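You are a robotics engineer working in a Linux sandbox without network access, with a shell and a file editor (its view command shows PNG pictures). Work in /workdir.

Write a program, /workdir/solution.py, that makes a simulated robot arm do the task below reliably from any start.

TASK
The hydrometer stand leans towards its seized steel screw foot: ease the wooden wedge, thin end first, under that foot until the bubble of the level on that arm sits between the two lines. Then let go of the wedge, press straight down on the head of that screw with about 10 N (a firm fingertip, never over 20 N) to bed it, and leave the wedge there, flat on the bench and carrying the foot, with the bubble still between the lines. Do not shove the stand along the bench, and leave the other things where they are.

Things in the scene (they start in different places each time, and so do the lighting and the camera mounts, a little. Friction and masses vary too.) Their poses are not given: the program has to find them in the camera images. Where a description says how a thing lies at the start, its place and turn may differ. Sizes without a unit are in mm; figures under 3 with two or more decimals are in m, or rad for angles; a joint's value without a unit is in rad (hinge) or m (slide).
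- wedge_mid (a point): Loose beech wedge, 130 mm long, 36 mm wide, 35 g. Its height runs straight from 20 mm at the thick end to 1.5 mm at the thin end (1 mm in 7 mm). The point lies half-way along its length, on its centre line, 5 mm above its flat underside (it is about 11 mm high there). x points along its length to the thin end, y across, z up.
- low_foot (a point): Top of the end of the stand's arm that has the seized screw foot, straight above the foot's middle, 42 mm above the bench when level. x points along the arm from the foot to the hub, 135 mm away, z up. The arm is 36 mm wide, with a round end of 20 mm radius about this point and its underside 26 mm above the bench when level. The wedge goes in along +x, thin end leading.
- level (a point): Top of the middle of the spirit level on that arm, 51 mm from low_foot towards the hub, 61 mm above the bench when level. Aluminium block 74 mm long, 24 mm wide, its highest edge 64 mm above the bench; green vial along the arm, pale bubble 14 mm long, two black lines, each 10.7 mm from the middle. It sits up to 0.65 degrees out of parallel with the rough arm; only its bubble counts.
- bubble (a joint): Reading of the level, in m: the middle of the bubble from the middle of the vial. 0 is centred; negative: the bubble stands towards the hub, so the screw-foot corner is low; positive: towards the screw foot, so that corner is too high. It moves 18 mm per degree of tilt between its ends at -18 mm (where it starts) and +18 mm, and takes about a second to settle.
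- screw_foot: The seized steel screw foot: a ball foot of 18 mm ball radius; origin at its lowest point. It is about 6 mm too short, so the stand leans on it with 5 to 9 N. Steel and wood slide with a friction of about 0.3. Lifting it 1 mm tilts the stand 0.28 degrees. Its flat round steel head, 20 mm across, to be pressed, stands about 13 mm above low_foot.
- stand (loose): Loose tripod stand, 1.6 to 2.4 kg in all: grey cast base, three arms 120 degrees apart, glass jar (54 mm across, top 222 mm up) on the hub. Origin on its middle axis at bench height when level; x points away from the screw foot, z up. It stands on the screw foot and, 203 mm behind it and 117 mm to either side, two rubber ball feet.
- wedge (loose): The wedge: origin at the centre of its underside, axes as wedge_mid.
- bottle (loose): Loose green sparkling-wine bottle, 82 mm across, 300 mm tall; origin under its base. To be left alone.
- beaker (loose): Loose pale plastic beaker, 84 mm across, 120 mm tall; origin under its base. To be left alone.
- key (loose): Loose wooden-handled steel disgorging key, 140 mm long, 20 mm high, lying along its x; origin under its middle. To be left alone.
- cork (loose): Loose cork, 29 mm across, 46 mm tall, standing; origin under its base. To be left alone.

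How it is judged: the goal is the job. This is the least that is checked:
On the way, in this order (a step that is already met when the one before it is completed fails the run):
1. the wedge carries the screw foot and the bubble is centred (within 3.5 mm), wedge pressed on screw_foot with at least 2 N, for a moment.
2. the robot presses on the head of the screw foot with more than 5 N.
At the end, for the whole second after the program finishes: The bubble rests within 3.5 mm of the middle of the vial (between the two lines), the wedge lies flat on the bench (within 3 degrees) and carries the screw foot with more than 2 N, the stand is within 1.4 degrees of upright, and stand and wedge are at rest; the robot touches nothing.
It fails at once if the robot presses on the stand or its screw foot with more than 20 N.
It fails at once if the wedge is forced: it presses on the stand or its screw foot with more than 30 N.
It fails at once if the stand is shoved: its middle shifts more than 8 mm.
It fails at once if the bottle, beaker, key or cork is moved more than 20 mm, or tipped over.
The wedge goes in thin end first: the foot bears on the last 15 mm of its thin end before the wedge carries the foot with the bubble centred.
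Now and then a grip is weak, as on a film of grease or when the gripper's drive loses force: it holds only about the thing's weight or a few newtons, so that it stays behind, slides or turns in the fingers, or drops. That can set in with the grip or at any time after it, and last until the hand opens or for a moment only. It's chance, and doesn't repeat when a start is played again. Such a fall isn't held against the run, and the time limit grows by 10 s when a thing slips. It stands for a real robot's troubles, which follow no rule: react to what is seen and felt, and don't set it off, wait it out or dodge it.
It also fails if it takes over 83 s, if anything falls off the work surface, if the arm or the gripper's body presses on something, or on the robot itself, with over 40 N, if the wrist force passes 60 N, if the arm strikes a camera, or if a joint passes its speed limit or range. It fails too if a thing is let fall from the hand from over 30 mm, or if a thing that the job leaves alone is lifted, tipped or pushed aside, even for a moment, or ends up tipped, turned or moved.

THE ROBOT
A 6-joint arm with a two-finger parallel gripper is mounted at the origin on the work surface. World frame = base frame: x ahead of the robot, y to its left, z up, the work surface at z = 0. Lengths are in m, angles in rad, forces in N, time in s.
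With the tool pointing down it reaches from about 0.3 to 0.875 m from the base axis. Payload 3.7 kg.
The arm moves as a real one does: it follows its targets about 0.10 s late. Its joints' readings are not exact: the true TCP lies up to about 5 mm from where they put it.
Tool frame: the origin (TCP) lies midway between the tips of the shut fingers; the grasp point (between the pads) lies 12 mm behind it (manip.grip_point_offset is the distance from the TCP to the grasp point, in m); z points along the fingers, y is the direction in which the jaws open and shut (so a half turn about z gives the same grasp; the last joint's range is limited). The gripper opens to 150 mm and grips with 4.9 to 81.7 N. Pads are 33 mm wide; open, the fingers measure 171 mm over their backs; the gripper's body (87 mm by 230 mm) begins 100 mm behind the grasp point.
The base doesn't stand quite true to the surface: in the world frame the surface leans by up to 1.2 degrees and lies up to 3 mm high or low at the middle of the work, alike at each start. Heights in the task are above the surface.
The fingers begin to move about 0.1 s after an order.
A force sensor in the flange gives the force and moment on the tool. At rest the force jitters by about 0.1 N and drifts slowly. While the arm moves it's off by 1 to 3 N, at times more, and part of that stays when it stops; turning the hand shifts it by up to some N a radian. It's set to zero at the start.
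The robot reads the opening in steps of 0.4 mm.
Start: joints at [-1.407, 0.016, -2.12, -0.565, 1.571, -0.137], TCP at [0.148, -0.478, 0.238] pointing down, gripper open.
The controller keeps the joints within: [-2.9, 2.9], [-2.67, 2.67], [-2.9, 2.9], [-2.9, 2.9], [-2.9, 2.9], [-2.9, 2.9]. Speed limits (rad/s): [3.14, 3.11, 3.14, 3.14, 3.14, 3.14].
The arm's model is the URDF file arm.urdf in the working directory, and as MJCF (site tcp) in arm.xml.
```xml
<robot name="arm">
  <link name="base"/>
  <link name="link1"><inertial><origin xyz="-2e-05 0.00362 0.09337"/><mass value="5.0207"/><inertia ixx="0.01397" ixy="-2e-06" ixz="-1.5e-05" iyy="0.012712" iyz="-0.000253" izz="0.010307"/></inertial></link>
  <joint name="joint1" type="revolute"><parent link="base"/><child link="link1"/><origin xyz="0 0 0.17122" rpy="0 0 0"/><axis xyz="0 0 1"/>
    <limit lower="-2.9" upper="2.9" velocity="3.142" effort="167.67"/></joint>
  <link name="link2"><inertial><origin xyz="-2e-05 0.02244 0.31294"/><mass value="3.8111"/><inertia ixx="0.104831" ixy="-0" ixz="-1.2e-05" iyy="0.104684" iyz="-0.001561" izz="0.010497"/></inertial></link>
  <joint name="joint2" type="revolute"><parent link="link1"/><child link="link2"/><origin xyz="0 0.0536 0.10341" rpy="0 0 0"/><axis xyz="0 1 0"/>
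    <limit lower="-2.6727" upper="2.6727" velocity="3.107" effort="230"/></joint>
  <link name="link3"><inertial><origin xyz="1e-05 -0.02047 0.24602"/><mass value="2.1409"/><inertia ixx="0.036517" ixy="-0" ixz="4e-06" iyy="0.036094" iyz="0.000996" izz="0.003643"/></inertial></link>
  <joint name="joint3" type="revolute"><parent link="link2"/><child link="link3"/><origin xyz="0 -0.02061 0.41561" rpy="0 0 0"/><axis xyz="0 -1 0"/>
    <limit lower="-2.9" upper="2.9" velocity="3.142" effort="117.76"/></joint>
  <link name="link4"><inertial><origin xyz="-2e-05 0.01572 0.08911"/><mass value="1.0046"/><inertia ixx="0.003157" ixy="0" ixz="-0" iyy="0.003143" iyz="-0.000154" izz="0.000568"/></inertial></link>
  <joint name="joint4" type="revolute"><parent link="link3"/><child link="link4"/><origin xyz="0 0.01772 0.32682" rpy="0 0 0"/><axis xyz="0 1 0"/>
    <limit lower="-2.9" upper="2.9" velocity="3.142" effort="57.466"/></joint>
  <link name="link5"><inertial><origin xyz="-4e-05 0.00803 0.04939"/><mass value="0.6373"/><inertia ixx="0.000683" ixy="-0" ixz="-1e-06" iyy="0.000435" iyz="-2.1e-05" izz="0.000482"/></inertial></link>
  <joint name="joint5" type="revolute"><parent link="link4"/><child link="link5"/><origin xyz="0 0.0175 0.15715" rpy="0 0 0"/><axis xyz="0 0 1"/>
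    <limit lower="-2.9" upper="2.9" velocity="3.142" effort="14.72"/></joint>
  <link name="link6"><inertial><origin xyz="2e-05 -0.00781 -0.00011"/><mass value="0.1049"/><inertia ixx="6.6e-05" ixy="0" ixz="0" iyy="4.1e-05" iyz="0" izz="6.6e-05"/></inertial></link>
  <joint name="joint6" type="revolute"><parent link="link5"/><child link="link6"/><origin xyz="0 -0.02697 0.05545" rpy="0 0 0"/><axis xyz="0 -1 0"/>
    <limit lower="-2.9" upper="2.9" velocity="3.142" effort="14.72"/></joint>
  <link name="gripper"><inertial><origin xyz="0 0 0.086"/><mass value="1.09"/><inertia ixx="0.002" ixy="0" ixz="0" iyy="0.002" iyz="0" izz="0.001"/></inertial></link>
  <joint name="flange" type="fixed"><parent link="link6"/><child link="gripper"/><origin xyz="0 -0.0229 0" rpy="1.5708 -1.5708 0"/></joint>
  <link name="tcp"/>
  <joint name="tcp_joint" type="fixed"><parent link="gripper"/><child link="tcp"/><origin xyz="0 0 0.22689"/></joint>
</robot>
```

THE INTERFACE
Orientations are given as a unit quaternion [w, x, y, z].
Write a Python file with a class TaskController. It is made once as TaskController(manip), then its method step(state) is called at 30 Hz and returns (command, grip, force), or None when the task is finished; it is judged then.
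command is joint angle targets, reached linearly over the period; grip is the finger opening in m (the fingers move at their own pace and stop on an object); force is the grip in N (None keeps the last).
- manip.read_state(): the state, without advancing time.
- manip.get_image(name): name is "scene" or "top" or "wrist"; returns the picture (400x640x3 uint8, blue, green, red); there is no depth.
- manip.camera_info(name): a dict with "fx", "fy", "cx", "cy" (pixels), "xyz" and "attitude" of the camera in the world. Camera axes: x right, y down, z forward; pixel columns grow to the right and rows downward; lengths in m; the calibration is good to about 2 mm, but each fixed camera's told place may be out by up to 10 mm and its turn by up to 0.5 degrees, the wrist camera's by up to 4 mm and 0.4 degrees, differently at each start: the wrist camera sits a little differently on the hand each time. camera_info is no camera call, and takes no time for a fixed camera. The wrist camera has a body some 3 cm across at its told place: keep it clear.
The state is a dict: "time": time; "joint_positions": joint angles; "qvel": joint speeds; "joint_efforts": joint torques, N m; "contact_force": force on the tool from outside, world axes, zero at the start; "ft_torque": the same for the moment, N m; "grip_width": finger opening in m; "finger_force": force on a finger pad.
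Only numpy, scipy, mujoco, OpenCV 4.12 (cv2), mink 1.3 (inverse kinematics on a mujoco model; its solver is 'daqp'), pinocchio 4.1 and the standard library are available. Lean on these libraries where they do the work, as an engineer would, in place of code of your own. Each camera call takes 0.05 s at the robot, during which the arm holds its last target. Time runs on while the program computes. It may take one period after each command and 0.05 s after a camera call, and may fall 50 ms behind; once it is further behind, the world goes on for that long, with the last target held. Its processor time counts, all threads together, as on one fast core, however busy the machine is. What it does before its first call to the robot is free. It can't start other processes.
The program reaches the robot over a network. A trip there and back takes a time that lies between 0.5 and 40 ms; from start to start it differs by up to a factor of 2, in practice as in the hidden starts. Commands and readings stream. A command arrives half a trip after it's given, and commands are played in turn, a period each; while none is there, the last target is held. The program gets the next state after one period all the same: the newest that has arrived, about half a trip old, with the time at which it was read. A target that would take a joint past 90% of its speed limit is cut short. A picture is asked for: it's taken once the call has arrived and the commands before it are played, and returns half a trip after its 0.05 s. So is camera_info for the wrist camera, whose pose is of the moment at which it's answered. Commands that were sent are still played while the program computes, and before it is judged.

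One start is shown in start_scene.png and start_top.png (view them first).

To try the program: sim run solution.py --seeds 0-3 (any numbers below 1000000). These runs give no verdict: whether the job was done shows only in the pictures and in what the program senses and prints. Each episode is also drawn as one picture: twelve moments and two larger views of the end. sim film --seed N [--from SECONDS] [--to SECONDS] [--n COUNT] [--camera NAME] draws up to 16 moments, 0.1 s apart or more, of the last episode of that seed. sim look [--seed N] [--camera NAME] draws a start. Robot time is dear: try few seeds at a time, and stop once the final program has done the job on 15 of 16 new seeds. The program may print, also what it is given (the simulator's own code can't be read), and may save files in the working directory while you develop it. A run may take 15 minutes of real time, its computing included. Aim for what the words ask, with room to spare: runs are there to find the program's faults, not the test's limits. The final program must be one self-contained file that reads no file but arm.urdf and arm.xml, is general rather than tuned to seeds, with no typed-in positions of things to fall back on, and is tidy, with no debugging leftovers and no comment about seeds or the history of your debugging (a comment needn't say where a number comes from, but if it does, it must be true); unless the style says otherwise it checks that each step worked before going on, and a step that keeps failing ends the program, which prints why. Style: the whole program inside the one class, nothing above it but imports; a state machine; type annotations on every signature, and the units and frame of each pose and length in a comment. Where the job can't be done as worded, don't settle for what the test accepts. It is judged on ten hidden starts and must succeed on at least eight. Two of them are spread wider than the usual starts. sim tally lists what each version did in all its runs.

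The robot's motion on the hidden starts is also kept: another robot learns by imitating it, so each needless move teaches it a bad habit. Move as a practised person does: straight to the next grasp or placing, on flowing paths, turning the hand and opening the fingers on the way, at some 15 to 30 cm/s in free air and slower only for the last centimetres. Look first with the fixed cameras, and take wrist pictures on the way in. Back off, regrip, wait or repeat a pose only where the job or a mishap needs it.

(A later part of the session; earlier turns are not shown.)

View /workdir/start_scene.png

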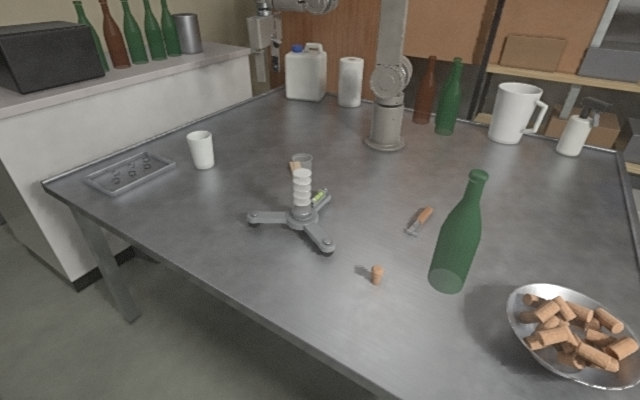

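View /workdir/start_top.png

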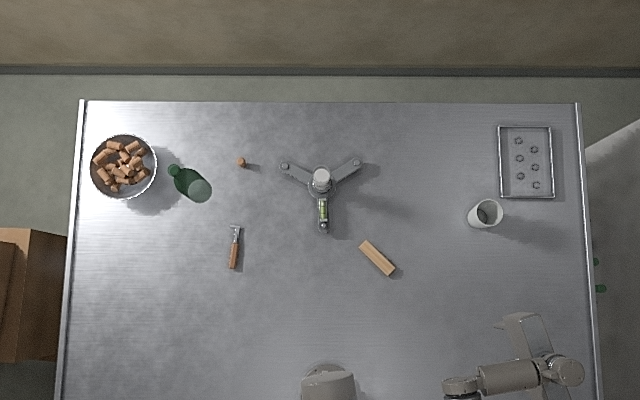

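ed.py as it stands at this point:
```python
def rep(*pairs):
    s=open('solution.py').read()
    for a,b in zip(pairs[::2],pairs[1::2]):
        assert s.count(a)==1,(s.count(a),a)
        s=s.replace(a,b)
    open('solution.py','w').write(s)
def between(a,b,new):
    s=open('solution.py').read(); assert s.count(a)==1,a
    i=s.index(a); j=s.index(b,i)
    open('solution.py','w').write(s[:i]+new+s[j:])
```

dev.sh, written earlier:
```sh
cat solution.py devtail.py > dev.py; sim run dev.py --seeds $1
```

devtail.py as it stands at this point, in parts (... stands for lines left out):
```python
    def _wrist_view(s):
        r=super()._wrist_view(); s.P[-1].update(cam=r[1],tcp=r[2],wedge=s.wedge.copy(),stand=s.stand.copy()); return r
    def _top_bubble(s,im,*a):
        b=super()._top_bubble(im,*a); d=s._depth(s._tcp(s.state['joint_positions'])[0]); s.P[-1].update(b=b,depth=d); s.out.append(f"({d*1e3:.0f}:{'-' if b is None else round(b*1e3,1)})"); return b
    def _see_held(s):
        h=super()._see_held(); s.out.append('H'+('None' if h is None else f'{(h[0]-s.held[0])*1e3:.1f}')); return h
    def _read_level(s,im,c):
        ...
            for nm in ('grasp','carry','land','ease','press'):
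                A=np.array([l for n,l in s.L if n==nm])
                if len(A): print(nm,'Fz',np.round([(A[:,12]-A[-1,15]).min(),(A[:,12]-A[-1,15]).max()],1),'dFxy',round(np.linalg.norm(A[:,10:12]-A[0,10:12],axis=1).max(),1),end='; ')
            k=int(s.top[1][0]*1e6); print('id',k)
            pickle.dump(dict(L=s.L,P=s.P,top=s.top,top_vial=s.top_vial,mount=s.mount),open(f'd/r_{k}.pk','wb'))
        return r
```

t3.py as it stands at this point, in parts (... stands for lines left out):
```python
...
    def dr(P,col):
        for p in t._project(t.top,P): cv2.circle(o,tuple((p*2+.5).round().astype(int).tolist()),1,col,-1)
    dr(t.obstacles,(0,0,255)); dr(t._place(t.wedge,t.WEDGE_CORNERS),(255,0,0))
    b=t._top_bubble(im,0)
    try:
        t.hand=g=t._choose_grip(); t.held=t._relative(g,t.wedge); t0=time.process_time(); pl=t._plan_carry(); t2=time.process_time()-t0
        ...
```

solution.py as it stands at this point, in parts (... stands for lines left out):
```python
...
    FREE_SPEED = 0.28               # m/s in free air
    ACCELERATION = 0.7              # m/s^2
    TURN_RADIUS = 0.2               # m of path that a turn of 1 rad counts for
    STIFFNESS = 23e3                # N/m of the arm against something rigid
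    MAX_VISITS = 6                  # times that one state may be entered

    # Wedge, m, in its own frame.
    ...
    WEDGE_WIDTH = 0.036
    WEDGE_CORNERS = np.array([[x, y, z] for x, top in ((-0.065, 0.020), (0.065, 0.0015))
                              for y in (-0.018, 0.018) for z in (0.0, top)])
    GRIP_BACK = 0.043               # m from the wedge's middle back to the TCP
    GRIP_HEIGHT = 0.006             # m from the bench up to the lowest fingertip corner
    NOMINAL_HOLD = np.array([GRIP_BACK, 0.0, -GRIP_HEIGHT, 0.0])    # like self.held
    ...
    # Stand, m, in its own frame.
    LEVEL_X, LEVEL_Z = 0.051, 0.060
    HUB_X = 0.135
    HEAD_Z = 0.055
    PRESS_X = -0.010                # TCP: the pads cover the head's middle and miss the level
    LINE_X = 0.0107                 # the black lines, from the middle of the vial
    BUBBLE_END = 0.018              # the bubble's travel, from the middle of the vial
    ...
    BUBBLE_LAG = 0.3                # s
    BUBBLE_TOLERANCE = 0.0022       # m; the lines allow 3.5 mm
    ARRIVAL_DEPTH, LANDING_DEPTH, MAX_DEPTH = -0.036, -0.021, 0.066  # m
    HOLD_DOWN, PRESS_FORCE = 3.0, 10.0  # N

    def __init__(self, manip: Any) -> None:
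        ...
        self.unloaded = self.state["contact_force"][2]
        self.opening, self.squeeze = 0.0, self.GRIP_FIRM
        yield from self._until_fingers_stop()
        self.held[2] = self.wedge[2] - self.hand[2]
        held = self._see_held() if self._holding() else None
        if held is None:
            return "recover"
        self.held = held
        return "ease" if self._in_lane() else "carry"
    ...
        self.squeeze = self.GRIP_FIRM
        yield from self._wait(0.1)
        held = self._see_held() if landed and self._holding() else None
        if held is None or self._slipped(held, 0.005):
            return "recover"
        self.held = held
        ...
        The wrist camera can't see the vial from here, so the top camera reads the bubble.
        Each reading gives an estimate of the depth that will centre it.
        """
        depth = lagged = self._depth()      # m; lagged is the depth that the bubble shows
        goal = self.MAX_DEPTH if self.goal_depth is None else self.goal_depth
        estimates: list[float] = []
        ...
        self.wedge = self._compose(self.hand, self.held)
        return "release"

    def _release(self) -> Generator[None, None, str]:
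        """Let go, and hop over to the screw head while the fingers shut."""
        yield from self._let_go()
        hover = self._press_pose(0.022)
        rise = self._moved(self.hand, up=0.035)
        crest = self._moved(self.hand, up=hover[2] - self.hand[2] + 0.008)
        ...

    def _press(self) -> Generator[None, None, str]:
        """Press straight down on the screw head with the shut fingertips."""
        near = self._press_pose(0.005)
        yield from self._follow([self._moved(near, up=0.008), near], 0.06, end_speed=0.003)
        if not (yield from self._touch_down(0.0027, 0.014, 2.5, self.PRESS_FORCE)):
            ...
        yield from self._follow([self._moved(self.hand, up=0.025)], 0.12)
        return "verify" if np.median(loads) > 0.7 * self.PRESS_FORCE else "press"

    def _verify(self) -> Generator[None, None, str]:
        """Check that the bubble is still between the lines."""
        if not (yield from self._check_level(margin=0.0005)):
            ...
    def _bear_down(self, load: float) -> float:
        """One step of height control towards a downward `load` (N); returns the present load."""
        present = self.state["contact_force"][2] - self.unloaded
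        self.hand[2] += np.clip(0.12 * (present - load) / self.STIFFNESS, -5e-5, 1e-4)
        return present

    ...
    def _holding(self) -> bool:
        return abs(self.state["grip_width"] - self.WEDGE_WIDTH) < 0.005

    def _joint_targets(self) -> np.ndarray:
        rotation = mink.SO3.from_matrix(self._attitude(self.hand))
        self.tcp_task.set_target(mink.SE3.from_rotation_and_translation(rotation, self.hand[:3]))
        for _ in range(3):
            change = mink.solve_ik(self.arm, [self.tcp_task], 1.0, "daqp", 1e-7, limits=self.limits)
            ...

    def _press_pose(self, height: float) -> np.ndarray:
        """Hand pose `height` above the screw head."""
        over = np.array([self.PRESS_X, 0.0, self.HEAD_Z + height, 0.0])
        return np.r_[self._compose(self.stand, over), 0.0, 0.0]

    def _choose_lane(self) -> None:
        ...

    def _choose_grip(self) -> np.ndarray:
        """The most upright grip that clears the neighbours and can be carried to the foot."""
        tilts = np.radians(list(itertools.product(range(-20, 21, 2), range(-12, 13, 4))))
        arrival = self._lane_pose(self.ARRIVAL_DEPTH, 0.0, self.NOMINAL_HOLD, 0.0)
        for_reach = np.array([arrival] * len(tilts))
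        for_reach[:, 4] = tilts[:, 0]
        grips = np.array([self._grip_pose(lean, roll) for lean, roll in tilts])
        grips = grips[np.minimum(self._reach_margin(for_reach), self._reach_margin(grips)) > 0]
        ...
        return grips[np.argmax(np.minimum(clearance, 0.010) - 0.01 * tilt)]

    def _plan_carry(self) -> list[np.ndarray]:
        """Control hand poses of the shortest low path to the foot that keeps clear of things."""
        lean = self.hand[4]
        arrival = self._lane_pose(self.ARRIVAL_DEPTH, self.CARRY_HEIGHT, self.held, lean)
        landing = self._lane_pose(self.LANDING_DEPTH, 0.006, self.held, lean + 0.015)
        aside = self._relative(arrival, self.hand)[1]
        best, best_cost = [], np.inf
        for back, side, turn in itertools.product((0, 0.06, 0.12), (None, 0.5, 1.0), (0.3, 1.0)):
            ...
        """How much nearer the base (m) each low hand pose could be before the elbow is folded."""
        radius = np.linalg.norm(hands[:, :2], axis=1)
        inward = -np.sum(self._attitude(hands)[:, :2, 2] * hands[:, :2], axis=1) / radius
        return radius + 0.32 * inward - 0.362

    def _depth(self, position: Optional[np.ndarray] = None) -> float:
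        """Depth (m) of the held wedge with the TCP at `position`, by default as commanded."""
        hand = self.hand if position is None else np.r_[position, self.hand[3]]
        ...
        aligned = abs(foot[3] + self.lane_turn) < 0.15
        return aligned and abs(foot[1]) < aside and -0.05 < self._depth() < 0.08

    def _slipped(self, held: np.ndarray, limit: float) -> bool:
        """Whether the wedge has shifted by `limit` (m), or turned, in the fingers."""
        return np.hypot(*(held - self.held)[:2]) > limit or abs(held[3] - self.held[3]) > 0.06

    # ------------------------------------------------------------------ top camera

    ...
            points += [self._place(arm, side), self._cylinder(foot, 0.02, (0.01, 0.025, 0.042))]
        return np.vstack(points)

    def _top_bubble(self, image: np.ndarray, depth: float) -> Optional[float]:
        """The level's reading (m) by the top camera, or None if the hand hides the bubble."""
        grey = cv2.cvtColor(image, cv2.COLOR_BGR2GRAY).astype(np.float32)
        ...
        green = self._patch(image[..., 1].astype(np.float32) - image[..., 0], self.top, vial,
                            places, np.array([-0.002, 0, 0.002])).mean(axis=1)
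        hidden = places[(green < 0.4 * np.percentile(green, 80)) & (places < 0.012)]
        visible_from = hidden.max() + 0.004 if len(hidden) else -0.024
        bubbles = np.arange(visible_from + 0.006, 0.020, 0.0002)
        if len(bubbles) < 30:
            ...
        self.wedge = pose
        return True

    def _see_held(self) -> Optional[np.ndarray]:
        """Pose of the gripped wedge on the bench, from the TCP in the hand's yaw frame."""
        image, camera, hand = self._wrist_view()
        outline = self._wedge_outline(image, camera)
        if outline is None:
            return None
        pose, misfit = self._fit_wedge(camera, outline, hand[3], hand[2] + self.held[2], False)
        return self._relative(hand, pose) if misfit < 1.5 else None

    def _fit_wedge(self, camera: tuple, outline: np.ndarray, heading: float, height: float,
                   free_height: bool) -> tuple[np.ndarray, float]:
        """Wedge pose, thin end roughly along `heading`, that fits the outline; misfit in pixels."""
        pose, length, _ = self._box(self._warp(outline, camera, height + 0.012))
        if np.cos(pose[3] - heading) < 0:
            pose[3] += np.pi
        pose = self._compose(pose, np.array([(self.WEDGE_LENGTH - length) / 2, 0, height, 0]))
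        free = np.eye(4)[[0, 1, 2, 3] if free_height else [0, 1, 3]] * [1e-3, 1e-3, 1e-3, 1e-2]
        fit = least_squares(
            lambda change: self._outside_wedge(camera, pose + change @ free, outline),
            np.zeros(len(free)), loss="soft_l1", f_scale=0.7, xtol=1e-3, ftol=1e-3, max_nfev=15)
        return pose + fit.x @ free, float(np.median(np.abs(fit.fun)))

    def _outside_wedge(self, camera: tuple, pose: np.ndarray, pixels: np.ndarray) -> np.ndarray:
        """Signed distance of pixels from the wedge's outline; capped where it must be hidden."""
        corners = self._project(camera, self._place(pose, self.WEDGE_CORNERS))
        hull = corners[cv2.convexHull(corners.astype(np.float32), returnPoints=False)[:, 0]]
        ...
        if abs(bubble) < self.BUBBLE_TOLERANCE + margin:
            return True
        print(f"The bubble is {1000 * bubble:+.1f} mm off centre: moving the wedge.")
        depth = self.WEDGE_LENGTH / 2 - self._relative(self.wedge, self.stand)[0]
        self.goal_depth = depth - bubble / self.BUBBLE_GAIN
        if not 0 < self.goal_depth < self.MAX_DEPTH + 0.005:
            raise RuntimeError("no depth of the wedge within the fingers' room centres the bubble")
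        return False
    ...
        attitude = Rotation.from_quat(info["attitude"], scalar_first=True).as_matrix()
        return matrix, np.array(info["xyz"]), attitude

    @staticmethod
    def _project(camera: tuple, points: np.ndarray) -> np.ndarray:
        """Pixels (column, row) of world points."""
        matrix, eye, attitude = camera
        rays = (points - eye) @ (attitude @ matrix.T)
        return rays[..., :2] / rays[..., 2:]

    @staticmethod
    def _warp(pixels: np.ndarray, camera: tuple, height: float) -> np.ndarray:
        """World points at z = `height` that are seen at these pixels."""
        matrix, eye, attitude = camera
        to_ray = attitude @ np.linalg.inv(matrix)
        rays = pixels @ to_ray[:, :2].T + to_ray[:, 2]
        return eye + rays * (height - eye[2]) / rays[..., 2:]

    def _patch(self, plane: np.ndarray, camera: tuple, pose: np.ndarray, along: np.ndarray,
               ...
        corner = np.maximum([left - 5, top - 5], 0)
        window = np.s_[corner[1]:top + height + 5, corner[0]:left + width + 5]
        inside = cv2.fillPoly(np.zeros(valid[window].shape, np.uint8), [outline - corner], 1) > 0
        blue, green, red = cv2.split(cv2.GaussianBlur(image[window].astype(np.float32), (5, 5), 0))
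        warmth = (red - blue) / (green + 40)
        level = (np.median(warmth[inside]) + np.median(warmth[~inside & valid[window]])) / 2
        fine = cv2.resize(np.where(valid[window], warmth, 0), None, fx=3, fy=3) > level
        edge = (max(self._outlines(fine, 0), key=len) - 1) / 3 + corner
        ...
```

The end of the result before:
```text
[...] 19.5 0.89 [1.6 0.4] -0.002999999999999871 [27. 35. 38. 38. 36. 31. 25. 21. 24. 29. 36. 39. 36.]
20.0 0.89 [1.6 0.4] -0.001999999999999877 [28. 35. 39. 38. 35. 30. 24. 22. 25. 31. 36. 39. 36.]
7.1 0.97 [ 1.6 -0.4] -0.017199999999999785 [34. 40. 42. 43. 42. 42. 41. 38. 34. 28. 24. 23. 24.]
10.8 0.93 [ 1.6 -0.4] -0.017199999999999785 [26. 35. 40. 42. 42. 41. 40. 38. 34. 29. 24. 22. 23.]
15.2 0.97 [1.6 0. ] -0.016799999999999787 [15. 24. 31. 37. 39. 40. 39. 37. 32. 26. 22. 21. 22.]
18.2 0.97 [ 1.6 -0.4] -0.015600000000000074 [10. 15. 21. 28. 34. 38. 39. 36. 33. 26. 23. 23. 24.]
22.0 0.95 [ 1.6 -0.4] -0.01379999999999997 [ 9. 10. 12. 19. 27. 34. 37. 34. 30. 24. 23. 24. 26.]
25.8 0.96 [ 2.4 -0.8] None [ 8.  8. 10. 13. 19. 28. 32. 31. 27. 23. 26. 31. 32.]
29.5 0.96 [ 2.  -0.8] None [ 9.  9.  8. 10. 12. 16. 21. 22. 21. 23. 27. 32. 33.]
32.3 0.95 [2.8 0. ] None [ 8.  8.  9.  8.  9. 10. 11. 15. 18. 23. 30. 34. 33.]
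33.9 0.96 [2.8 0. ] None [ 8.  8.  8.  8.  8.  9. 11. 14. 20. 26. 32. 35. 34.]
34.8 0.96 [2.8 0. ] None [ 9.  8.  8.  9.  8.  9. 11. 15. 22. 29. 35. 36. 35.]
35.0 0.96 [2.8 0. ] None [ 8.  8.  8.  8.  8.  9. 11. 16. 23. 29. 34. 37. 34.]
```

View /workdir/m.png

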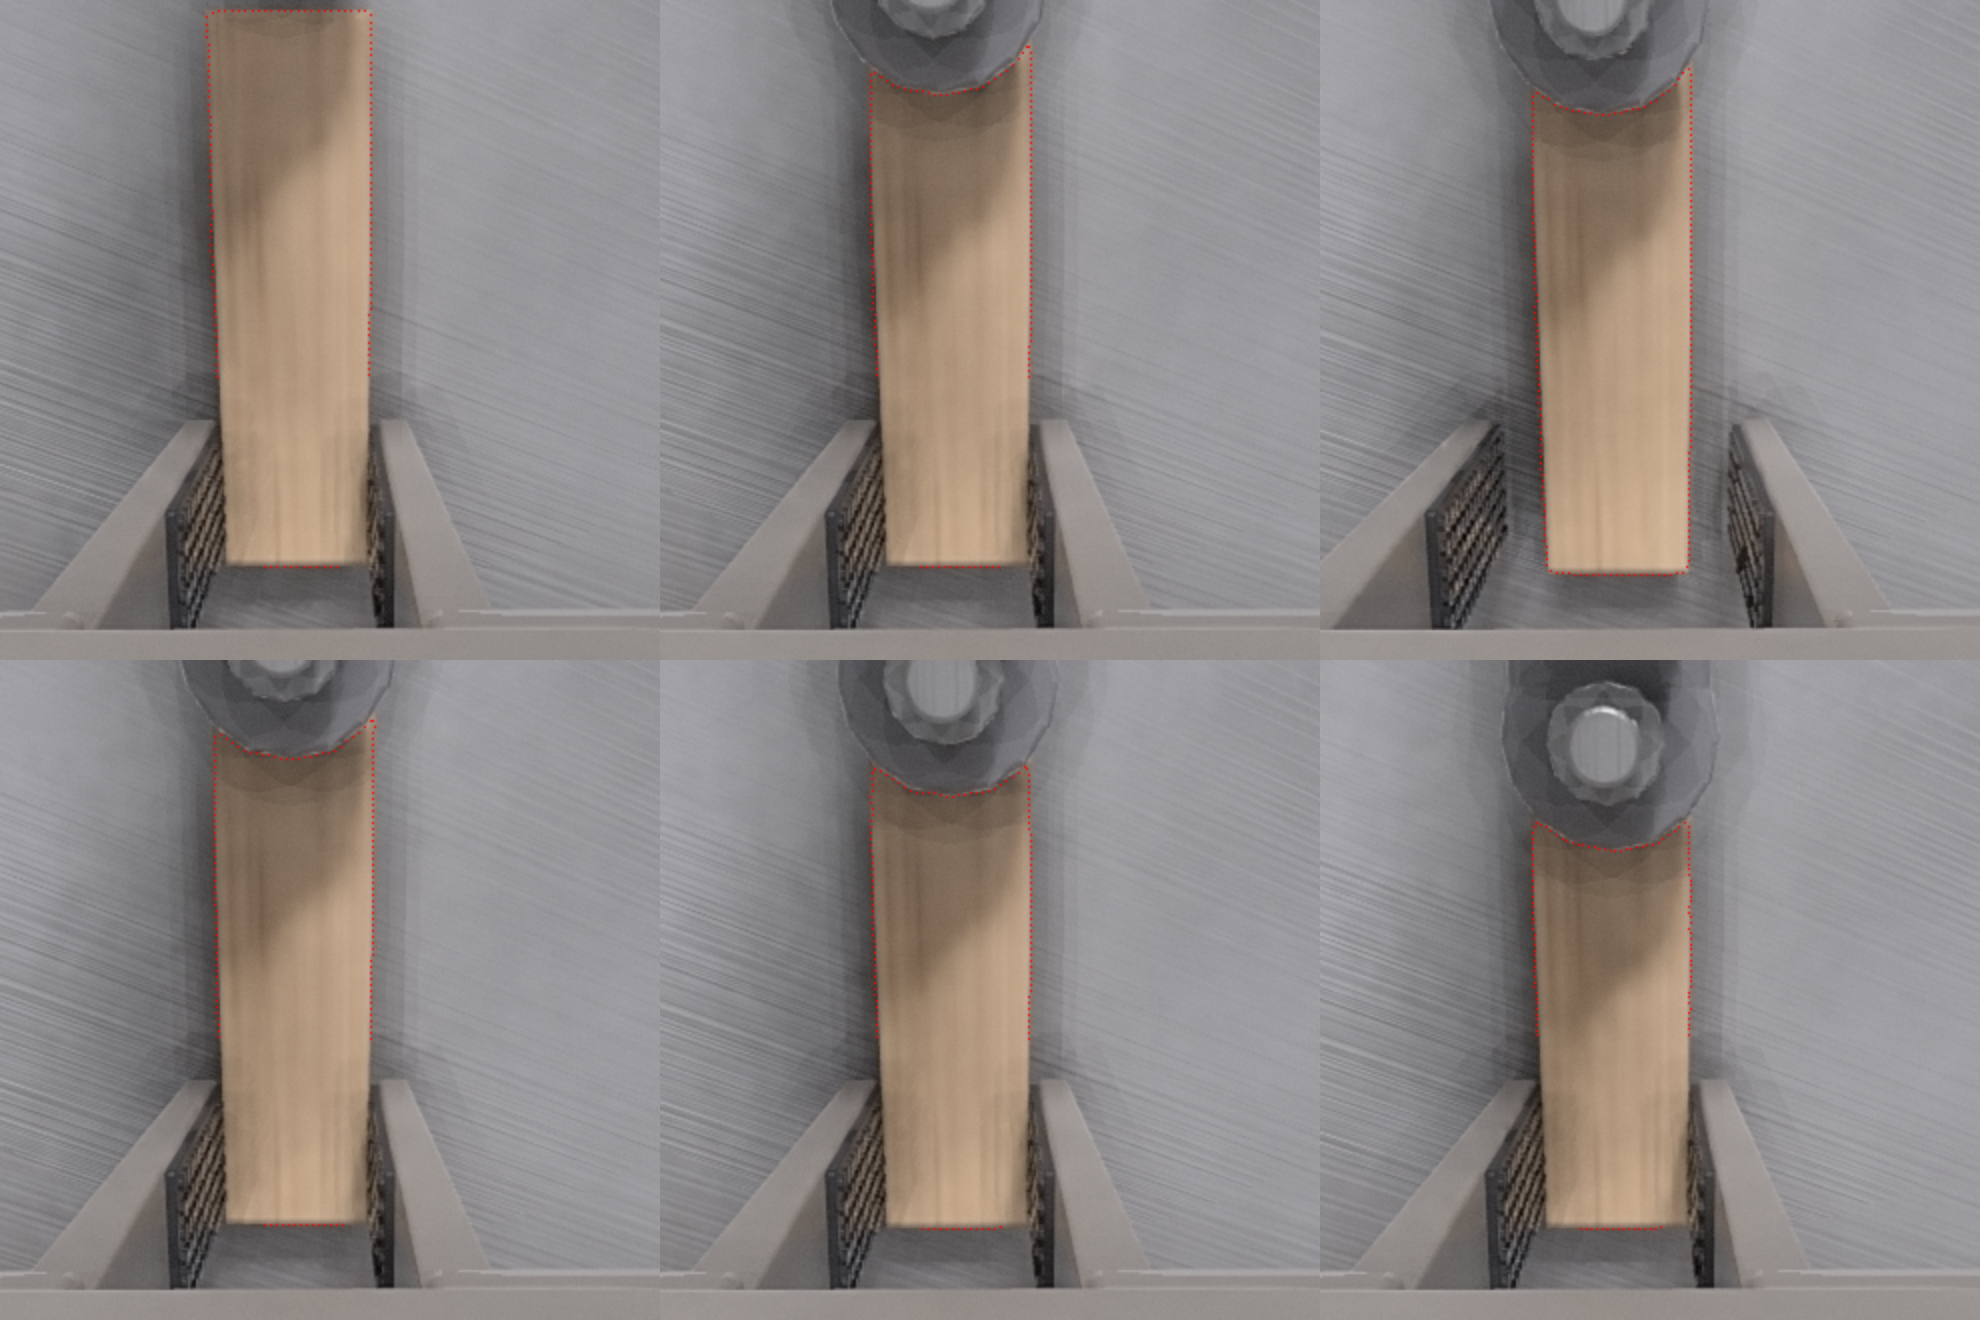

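```bash
cd /workdir; cat > e6.py <<'E'
from ed import *
between('    def _see_held','    def _fit_wedge','''    def _see_held(self) -> Optional[np.ndarray]:
        """Pose of the gripped wedge from the TCP in the hand's yaw frame; None if it is gone.

        The pads keep it straight, so this needs only its thick end and, if not hidden, its sides.
        """
        image, camera, hand = self._wrist_view()
        warmth, held = self._warmth(image), self.held.copy()
        along = np.arange(0.008, -0.040, -0.0002)
        profile = self._patch(warmth, camera, hand + [0, 0, held[2] + 0.020, 0], along,
                              held[1] + np.linspace(-0.008, 0.008, 9)).mean(axis=1)
        wood, bench = np.median(profile[:50]), np.median(warmth[:200:4, ::4])
        if wood - bench < 0.08:
            return None
        beyond = profile < (wood + bench) / 2
        held[0] = along[beyond.argmax() if beyond.any() else -1] + self.WEDGE_LENGTH / 2
        across = np.arange(-0.028, 0.028, 0.0002)
        profile = self._patch(warmth, camera, hand + [0, 0, held[2] + 0.013, 0],
                              np.linspace(0.026, 0.032, 4), across).mean(axis=0)
        section = across[profile > (wood + bench) / 2]
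        if abs(0.0002 * len(section) - self.WEDGE_WIDTH) < 0.003:
            held[1] = section.mean()
        return held

''')
between('        blue, green, red = cv2.split(cv2.GaussianBlur(image[window]','        level = (np.median(warmth[inside])','''        warmth = self._warmth(image[window])
''')
rep('''    @staticmethod
    def _lime''','''    @staticmethod
    def _warmth(image: np.ndarray) -> np.ndarray:
        """Red less blue, scaled so that wood gives much the same in light and in shadow."""
        blue, green, red = cv2.split(cv2.GaussianBlur(image.astype(np.float32), (5, 5), 0))
        return (red - blue) / (green + 40)

    @staticmethod
    def _lime''',
'''        pose, length, _ = self._box(self._warp(outline, camera, height + 0.012))
        if np.cos(pose[3] - heading) < 0:
            pose[3] += np.pi
        pose = self._compose(pose, np.array([(self.WEDGE_LENGTH - length) / 2, 0, height, 0]))
''','''        pose = self._box(self._warp(outline, camera, height + 0.012))[0] + [0, 0, height, 0]
        if np.cos(pose[3] - heading) < 0:
            pose[3] += np.pi
        thick_end = ((self._warp(outline, camera, height + 0.020) - pose[:3]) @ self._axis(pose[3])).min()
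        pose = self._compose(pose, np.array([thick_end + self.WEDGE_LENGTH / 2, 0, 0, 0]))
''',
'''    def _slipped(self, held: np.ndarray, limit: float) -> bool:
        """Whether the wedge has shifted by `limit` (m), or turned, in the fingers."""
        return np.hypot(*(held - self.held)[:2]) > limit or abs(held[3] - self.held[3]) > 0.06
''','''    def _slipped(self, held: Optional[np.ndarray], limit: float) -> bool:
        """Whether the wedge is gone, or has shifted by `limit` (m) in the fingers."""
        return held is None or np.hypot(*(held - self.held)[:2]) > limit
''',
'if held is None or self._slipped(held, 0.005):','if self._slipped(held, 0.005):',
'''        self.held[2] = self.wedge[2] - self.hand[2]
        held = self._see_held() if self._holding() else None
        if held is None:
''','''        self.held[[0, 2]] = self.GRIP_BACK, self.wedge[2] - self.hand[2]
        held = self._see_held() if self._holding() else None
        if self._slipped(held, 0.009):
''',
'< 0.005\n\n    def _joint','< 0.004\n\n    def _joint',
'hidden.max() + 0.004','hidden.max() + 0.008',
'def _top_bubble(self, image: np.ndarray, depth: float)','def _top_bubble(self, image: np.ndarray)',
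'0.32 * inward - 0.362','0.32 * inward - 0.358',
'''self.held, lean)
        landing''','''self.held, lean + 0.045)
        landing''',
'''        arrival = self._lane_pose(self.ARRIVAL_DEPTH, 0.0, self.NOMINAL_HOLD, 0.0)
        for_reach = np.array([arrival] * len(tilts))
''','''        landing = self._lane_pose(self.LANDING_DEPTH, 0.0, self.NOMINAL_HOLD, 0.0)
        for_reach = np.array([landing] * len(tilts))
''','range(-20, 21, 2)','range(-16, 21)',
'''keeps clear of things."""
''','''keeps clear of things.

        The wedge arrives a little tip down, which spares reach and makes its thin end land first.
        """
''',
'''    STIFFNESS = 23e3                # N/m of the arm against something rigid
''','''    STIFFNESS = 18e3                # N/m, upwards, of the arm and what it bears on
    ARM_LAG = 0.14                  # s from a command to its reading
''',
'np.clip(0.12 * (present - load) / self.STIFFNESS, -5e-5, 1e-4)','np.clip(0.14 * (present - load) / self.STIFFNESS, -5e-5, 1e-4)',
'''    HEAD_Z = 0.055
''','''    HEAD_Z = 0.055                  # when level, which is at about USUAL_DEPTH
''',
'''    HOLD_DOWN, PRESS''','''    USUAL_DEPTH = 0.030             # m; lifts the foot 6 mm
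    HOLD_DOWN, PRESS''',
'''    GRIP_BACK = 0.043''','''    WEDGE_SLOPE = 0.0185 / 0.130
    GRIP_BACK = 0.043''',
'''        over = np.array([self.PRESS_X, 0.0, self.HEAD_Z + height, 0.0])
''','''        lift = (self._depth_of(self.wedge) - self.USUAL_DEPTH) * self.WEDGE_SLOPE
        over = np.array([self.PRESS_X, 0.0, self.HEAD_Z + lift + height, 0.0])
''',
'''        depth = self.WEDGE_LENGTH / 2 - self._relative(self.wedge, self.stand)[0]
        self.goal_depth = depth - bubble / self.BUBBLE_GAIN
''','''        self.goal_depth = self._depth_of(self.wedge) - bubble / self.BUBBLE_GAIN
''',
'self._press_pose(0.022)','self._press_pose(0.024)')
between('    def _depth(self','    def _slipped','''    def _held_pose(self) -> np.ndarray:
        """Pose of the wedge in the fingers, by the joints' readings."""
        position = self._tcp(self.state["joint_positions"])[0]
        return self._compose(np.r_[position, self.hand[3]], self.held)

    def _depth_of(self, wedge: np.ndarray) -> float:
        return self.WEDGE_LENGTH / 2 - self._relative(wedge, self.stand)[0]

    def _in_lane(self) -> bool:
        """Whether the held wedge points at the screw foot, along its way in, from close by."""
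        wedge = self._held_pose()
        foot, depth = self._relative(wedge, self.stand), self._depth_of(wedge)
        aside = 0.013 if depth > -0.008 else 0.006
        return abs(foot[3] + self.lane_turn) < 0.15 and abs(foot[1]) < aside and -0.05 < depth < 0.08

''')
between('        depth = lagged = self._depth()','    def _release','''        # m: the depth that the slow bubble shows, and that of the last check for a slip.
        shown = checked = self._depth_of(self._held_pose())
        watch = self.goal_depth is None
        goal = max(self.USUAL_DEPTH, shown) if watch else self.goal_depth
        estimates: list[float] = []
        began = clock = moved_at = self.state["time"]
        speed, jammed = 0.0, self._bump(30.0)
        for tick in itertools.count():
            self.wedge[[0, 1, 3]] = self._held_pose()[[0, 1, 3]]
            depth, now = self._depth_of(self.wedge), self.state["time"]
            shown += (depth - shown) * (1 - np.exp((clock - now) / self.BUBBLE_LAG))
            clock = now
            if not self._holding():
                return "recover"
            if jammed():
                raise RuntimeError("the wedge is jammed")
            if now - began > 20.0:
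                raise RuntimeError("the bubble does not settle")
            to_go = goal - depth - speed * self.ARM_LAG
            arrived = abs(to_go) < (0.0004 if speed else 0.0014)
            moved_at = moved_at if arrived else now
            settled = now - moved_at > 0.4
            if settled or (depth > 0 and abs(depth - checked) > 0.009):
                checked = depth
                if self._slipped(self._see_held(), 0.002):
                    return "recover"
                if settled:
                    return "release"
            elif watch and depth > 0.004 and tick % 6 == 0:
                bubble = self._top_bubble(self.manip.get_image("top"))
                if bubble is not None:
                    estimates.append(shown - bubble / self.BUBBLE_GAIN)
                    # At the end of the vial the bubble says only "at least this much further".
                    goal = estimates.pop() if bubble < -0.015 else np.median(estimates[-3:])
                    goal = min(float(goal), self.MAX_DEPTH)
            limit = 0.025 if depth < -0.014 else 0.016
            wanted = 0.0 if arrived else np.sign(to_go) * np.clip(3 * abs(to_go), 0.003, limit)
            speed = float(np.clip(wanted, speed - 0.004, speed + 0.004))
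            self.hand[:3] += speed * self.PERIOD * self._axis(self.hand[3])
            self._bear_down(self.HOLD_DOWN)
            yield

''')
between('        near = self._press_pose(0.005)','    def _verify','''        near = self._press_pose(0.007)
        yield from self._follow([self._moved(near, up=0.008), near], 0.05, end_speed=0.004)
        if not (yield from self._touch_down(0.004, 0.016, 2.5, self.PRESS_FORCE)):
            raise RuntimeError("the screw head is not where it was seen")
        firm_for = 0.0
        for _ in range(round(2.0 / self.PERIOD)):
            firm_for += self.PERIOD * (self._bear_down(self.PRESS_FORCE) > 0.9 * self.PRESS_FORCE)
            yield
            if firm_for > 0.5:
                break
        yield from self._follow([self._moved(self.hand, up=0.025)], 0.12)
        return "verify" if firm_for > 0.5 else "press"

''')
E
python3 e6.py
python3 - <<'E'
s=open('/workdir/devtail.py').read()
s=s.replace("d=s._depth(s._tcp(s.state['joint_positions'])[0]);","d=s._depth_of(s._held_pose()); g=cv2.cvtColor(im,cv2.COLOR_BGR2GRAY).astype(np.float32); s.shift=cv2.minMaxLoc(cv2.matchTemplate(s._end_patch(g,.006),s.top_patch,cv2.TM_CCOEFF_NORMED))[3][1]*.4-6-(d+.011)*50;")
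s=s.replace("print('id',k)","print('shove',round(getattr(s,'shift',0),1),'id',k)")
s=s.replace("            k=int(","            A=np.array([l for n,l in s.L if n=='press'])\n            if len(A): print('headerr',round((A[:,9].min()-s._press_pose(0)[2])*1e3,1),end=' ')\n            k=int(")
open('/workdir/devtail.py','w').write(s)
E
sed -i 's/_top_bubble(im,0)/_top_bubble(im)/' t3.py; OMP_NUM_THREADS=1 python3 t3.py 0 1 7 | grep -E '^(lean|reach|ccl|[0-9])'; sh dev.sh 1-6
```

```text
183 RuntimeError('the way to the screw foot is blocked')
lean [-8.  0.  0.  0.  3.  6. 20.] [207. 131.  83. 249. 250. 251.] [-8. -1. -1.  0.  0.  0.]
ccl [-0.0036 -0.0011  0.001   0.0011  0.0016  0.0017  0.0017] [148. 250. 222. 209. 179.   1.] [-0.0036 -0.0032 -0.0027 -0.0026 -0.0024 -0.0012]
reach [-0.0121 -0.0016  0.0026  0.0409  0.098   0.1331  0.2072] [246. 145. 221. 202.  58. 135.] [-0.0121 -0.0053 -0.005  -0.0039 -0.0021 -0.0016]
seed 1: ran (19.61 s, 0.1 s of it while the program computed)
  peaks (forces smoothed over 0.04 s; joint_speed as a share of its limit): {'wrist_N': 14.83, 'joint_speed': 0.25}
  printed:
    carry hand [0.4956 0.2666 0.0019 0.2779 0.0873 0.    ] held [ 0.0424  0.0019 -0.0074  0.    ] wz -0.0055
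    ease hand [ 0.3358 -0.02    0.0022  0.3823  0.1023  0.    ] held [ 0.0424  0.0019 -0.0074  0.    ] wz -0.0052
    level -0.1 stand fix [  2.7  -0.2   0.  -12.9] depth 32.6 aside -0.3
    level -0.6 stand fix [-0.3  0.5  0.  -3.4] depth 32.9 aside 0.2
    Done: the wedge carries the foot, the screw is bedded and the bubble is centred.
    reach@0.2 grasp@3.9 H-0.6 carry@5.2 land@7.3 H0.0 ease@8.5 H-0.2 (7:-17.0) H-0.2 (11:-17.4) (13:-17.2) (16:-16.4) H-0.2 (20:-14.4) (23:-11.8) (26:-10.4) H-0.2 (29:-8.0) (32:-3.8) (34:-2.6) (35:-0.8) H-0.2 release@13.4 inspect@14.6 press@14.6 verify@18.2
    grasp Fz [-1.6  2.1] dFxy 2.0; carry Fz [-2.   0.6] dFxy 3.2; land Fz [-1.2  7.1] dFxy 2.5; ease Fz [-0.8 13.3] dFxy 12.4; press Fz [-2.1 10.2] dFxy 5.7; headerr 0.1 shove 0.5 id 269101
seed 2: ran (17.82 s, 0.12 s of it while the program computed)
  peaks (forces smoothed over 0.04 s; joint_speed as a share of its limit): {'wrist_N': 15.49, 'joint_speed': 0.27}
  printed:
    carry hand [ 0.508  -0.2124  0.0012 -0.3633  0.      0.    ] held [ 0.0422 -0.0021 -0.006   0.    ] wz -0.0048
    ease hand [ 0.41    0.0148  0.0005 -0.0697  0.015   0.    ] held [ 0.0424 -0.0023 -0.006   0.    ] wz -0.0055
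    level 0.3 stand fix [  3.6  -2.2  -0.  -12.1] depth 25.4 aside -2.1
    level -0.2 stand fix [-0.1  0.3  0.  -2.9] depth 25.5 aside -1.8
    Done: the wedge carries the foot, the screw is bedded and the bubble is centred.
    reach@0.2 grasp@2.5 H-0.8 carry@3.9 land@5.6 H0.2 ease@7.0 H0.0 (4:-17.8) (7:-17.2) H0.0 (11:-15.4) (14:-12.2) (17:-11.4) H0.0 (20:-8.8) (23:-7.0) (26:-4.8) (28:-2.0) H0.0 (29:-0.8) (29:0.2) H0.0 release@11.8 inspect@12.9 press@12.9 verify@16.4
    grasp Fz [-0.9  2. ] dFxy 1.6; carry Fz [-2.1  1.3] dFxy 2.1; land Fz [-0.8  6.4] dFxy 1.4; ease Fz [-0.4 13.2] dFxy 10.8; press Fz [-2.  10.2] dFxy 6.3; headerr 0.8 shove 0.8 id 283925
seed 3: ran (18.63 s, 0.12 s of it while the program computed)
  peaks (forces smoothed over 0.04 s; joint_speed as a share of its limit): {'wrist_N': 16.48, 'joint_speed': 0.23}
  printed:
    carry hand [ 0.4565 -0.3191  0.004   0.1183  0.      0.    ] held [ 0.0432 -0.0012 -0.006   0.    ] wz -0.002
    ease hand [ 0.4558 -0.0735  0.0039  0.3233  0.015   0.    ] held [ 0.043  -0.0013 -0.006   0.    ] wz -0.0021
    level -0.3 stand fix [ 0.2 -2.3 -0.  -0.5] depth 33.3 aside -1.9
    level -0.9 stand fix [-0.1  0.   0.  -4.3] depth 33.5 aside -1.9
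    Done: the wedge carries the foot, the screw is bedded and the bubble is centred.
    reach@0.2 grasp@2.3 H0.2 carry@3.7 land@5.3 H-0.2 ease@6.6 H0.2 (7:-18.6) H0.0 (11:-17.8) (13:-17.2) (16:-15.8) H0.0 (20:-12.6) (23:-10.6) (26:-8.6) H0.0 (29:-4.8) (32:-3.4) (33:-2.6) (33:-0.8) H0.0 release@11.6 inspect@12.8 press@12.8 verify@17.3
    grasp Fz [-0.4  2.7] dFxy 2.0; carry Fz [-1.   1.4] dFxy 2.2; land Fz [-0.8  6.5] dFxy 2.4; ease Fz [-0.7 12.7] dFxy 11.0; press Fz [-2.3  9.9] dFxy 5.9; headerr -2.3 shove 1.0 id 296488
seed 4: ran (19.77 s, 0.12 s of it while the program computed)
  peaks (forces smoothed over 0.04 s; joint_speed as a share of its limit): {'wrist_N': 11.34, 'joint_speed': 0.22}
  printed:
    carry hand [ 0.5501  0.2674 -0.0022  0.0012  0.      0.    ] held [ 0.0436 -0.0013 -0.006   0.    ] wz -0.0082
    ease hand [ 0.4588  0.0199 -0.0011 -0.3329  0.015   0.    ] held [ 0.0434 -0.0012 -0.006   0.    ] wz -0.0071
    level 0.3 stand fix [ 6.1  1.6 -0.  18. ] depth 36.6 aside 1.3
    level -0.1 stand fix [-0.3  0.3  0.  -2.9] depth 36.8 aside 1.6
    Done: the wedge carries the foot, the screw is bedded and the bubble is centred.
    reach@0.2 grasp@3.9 H0.6 carry@5.2 land@7.0 H-0.2 ease@8.0 H0.0 (4:-17.8) (8:-17.6) H0.0 (11:-16.8) (14:-17.2) (17:-17.2) H0.0 (20:-16.8) (24:-15.0) (27:-12.8) H0.0 (30:-10.8) (33:-9.4) (36:-7.6) H0.0 (39:-4.6) (41:-3.6) (42:-1.8) (43:-0.8) (43:0.0) H0.0 release@14.0 inspect@15.2 press@15.2 verify@18.4
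    grasp Fz [-1.5  1. ] dFxy 1.5; carry Fz [-2.3  0.5] dFxy 2.1; land Fz [-0.6  6.5] dFxy 1.9; ease Fz [0.1 8.5] dFxy 9.0; press Fz [-3. 10.] dFxy 6.1; headerr 2.8 shove 0.1 id 270958
seed 5: ran (17.78 s, 0.1 s of it while the program computed)
  peaks (forces smoothed over 0.04 s; joint_speed as a share of its limit): {'wrist_N': 18.12, 'joint_speed': 0.27}
  printed:
    carry hand [ 0.3582 -0.2815  0.0004 -0.2839  0.      0.    ] held [ 0.0432 -0.0025 -0.006   0.    ] wz -0.0056
    ease hand [ 0.4117  0.0118  0.0007 -0.1827  0.015   0.    ] held [ 0.0428 -0.0026 -0.006   0.    ] wz -0.0053
    level 0.9 stand fix [-0.2  1.  -0.  -3.6] depth 36.3 aside 1.0
    level 0.3 stand fix [-0.2  0.1  0.  -0.6] depth 36.5 aside 1.1
    Done: the wedge carries the foot, the screw is bedded and the bubble is centred.
    reach@0.2 grasp@2.0 H0.2 carry@3.4 land@5.2 H-0.4 ease@6.4 H0.2 (7:-19.2) H0.2 (11:-18.4) (13:-17.8) (16:-15.8) H0.2 (20:-13.4) (23:-11.4) (26:-9.8) H0.2 (29:-7.0) (32:-4.6) (34:-3.2) (35:-1.8) (36:-1.0) H0.2 release@11.6 inspect@12.8 press@12.8 verify@16.4
    grasp Fz [-0.6  2.5] dFxy 1.6; carry Fz [-1.5  1.8] dFxy 2.1; land Fz [-1.6  6.1] dFxy 2.3; ease Fz [-2.7 15. ] dFxy 12.3; press Fz [-2.7 10. ] dFxy 6.4; headerr 0.6 shove 0.5 id 281239
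seed 6: ran (20.07 s, 0.09 s of it while the program computed)
  peaks (forces smoothed over 0.04 s; joint_speed as a share of its limit): {'wrist_N': 19.76, 'joint_speed': 0.33}
  printed:
    carry hand [ 0.4045 -0.2699  0.0044  0.7058  0.      0.    ] held [ 0.043  -0.0023 -0.006   0.    ] wz -0.0016
    ease hand [ 0.375   0.0856  0.0037 -0.049   0.015   0.    ] held [ 0.0424 -0.0023 -0.006   0.    ] wz -0.0023
    level 1.5 stand fix [ 2.8 -2.9 -0.  13.7] depth 31.5 aside -3.0
    level 0.9 stand fix [-0.   0.3  0.  -3.5] depth 31.6 aside -2.7
    Done: the wedge carries the foot, the screw is bedded and the bubble is centred.
    reach@0.2 grasp@2.6 H0.0 carry@3.9 land@6.2 H-0.6 ease@7.5 H0.0 (7:-18.4) H0.0 (11:-18.4) (13:-16.2) (16:-14.6) H0.0 (20:-12.0) (23:-10.0) (26:-8.6) H0.0 (29:-5.8) (31:-4.6) (32:-2.8) (33:-2.0) (34:-0.6) (34:-0.2) H0.0 release@13.0 inspect@14.2 press@14.2 verify@18.7
    grasp Fz [0.  2.9] dFxy 1.8; carry Fz [-1.3  1.9] dFxy 3.2; land Fz [-0.9  7.7] dFxy 2.4; ease Fz [-0.9 16.6] dFxy 12.8; press Fz [-2.1 10. ] dFxy 6.2; headerr -3.0 shove -0.3 id 306575
seed 1 drawn, picture: /workdir/pics/film_16_1.png
seed 2 drawn, picture: /workdir/pics/film_16_2.png
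seed 3 drawn, picture: /workdir/pics/film_16_3.png
seed 4 drawn, picture: /workdir/pics/film_16_4.png
seed 5 drawn, picture: /workdir/pics/film_16_5.png
seed 6 drawn, picture: /workdir/pics/film_16_6.png
6 run
```

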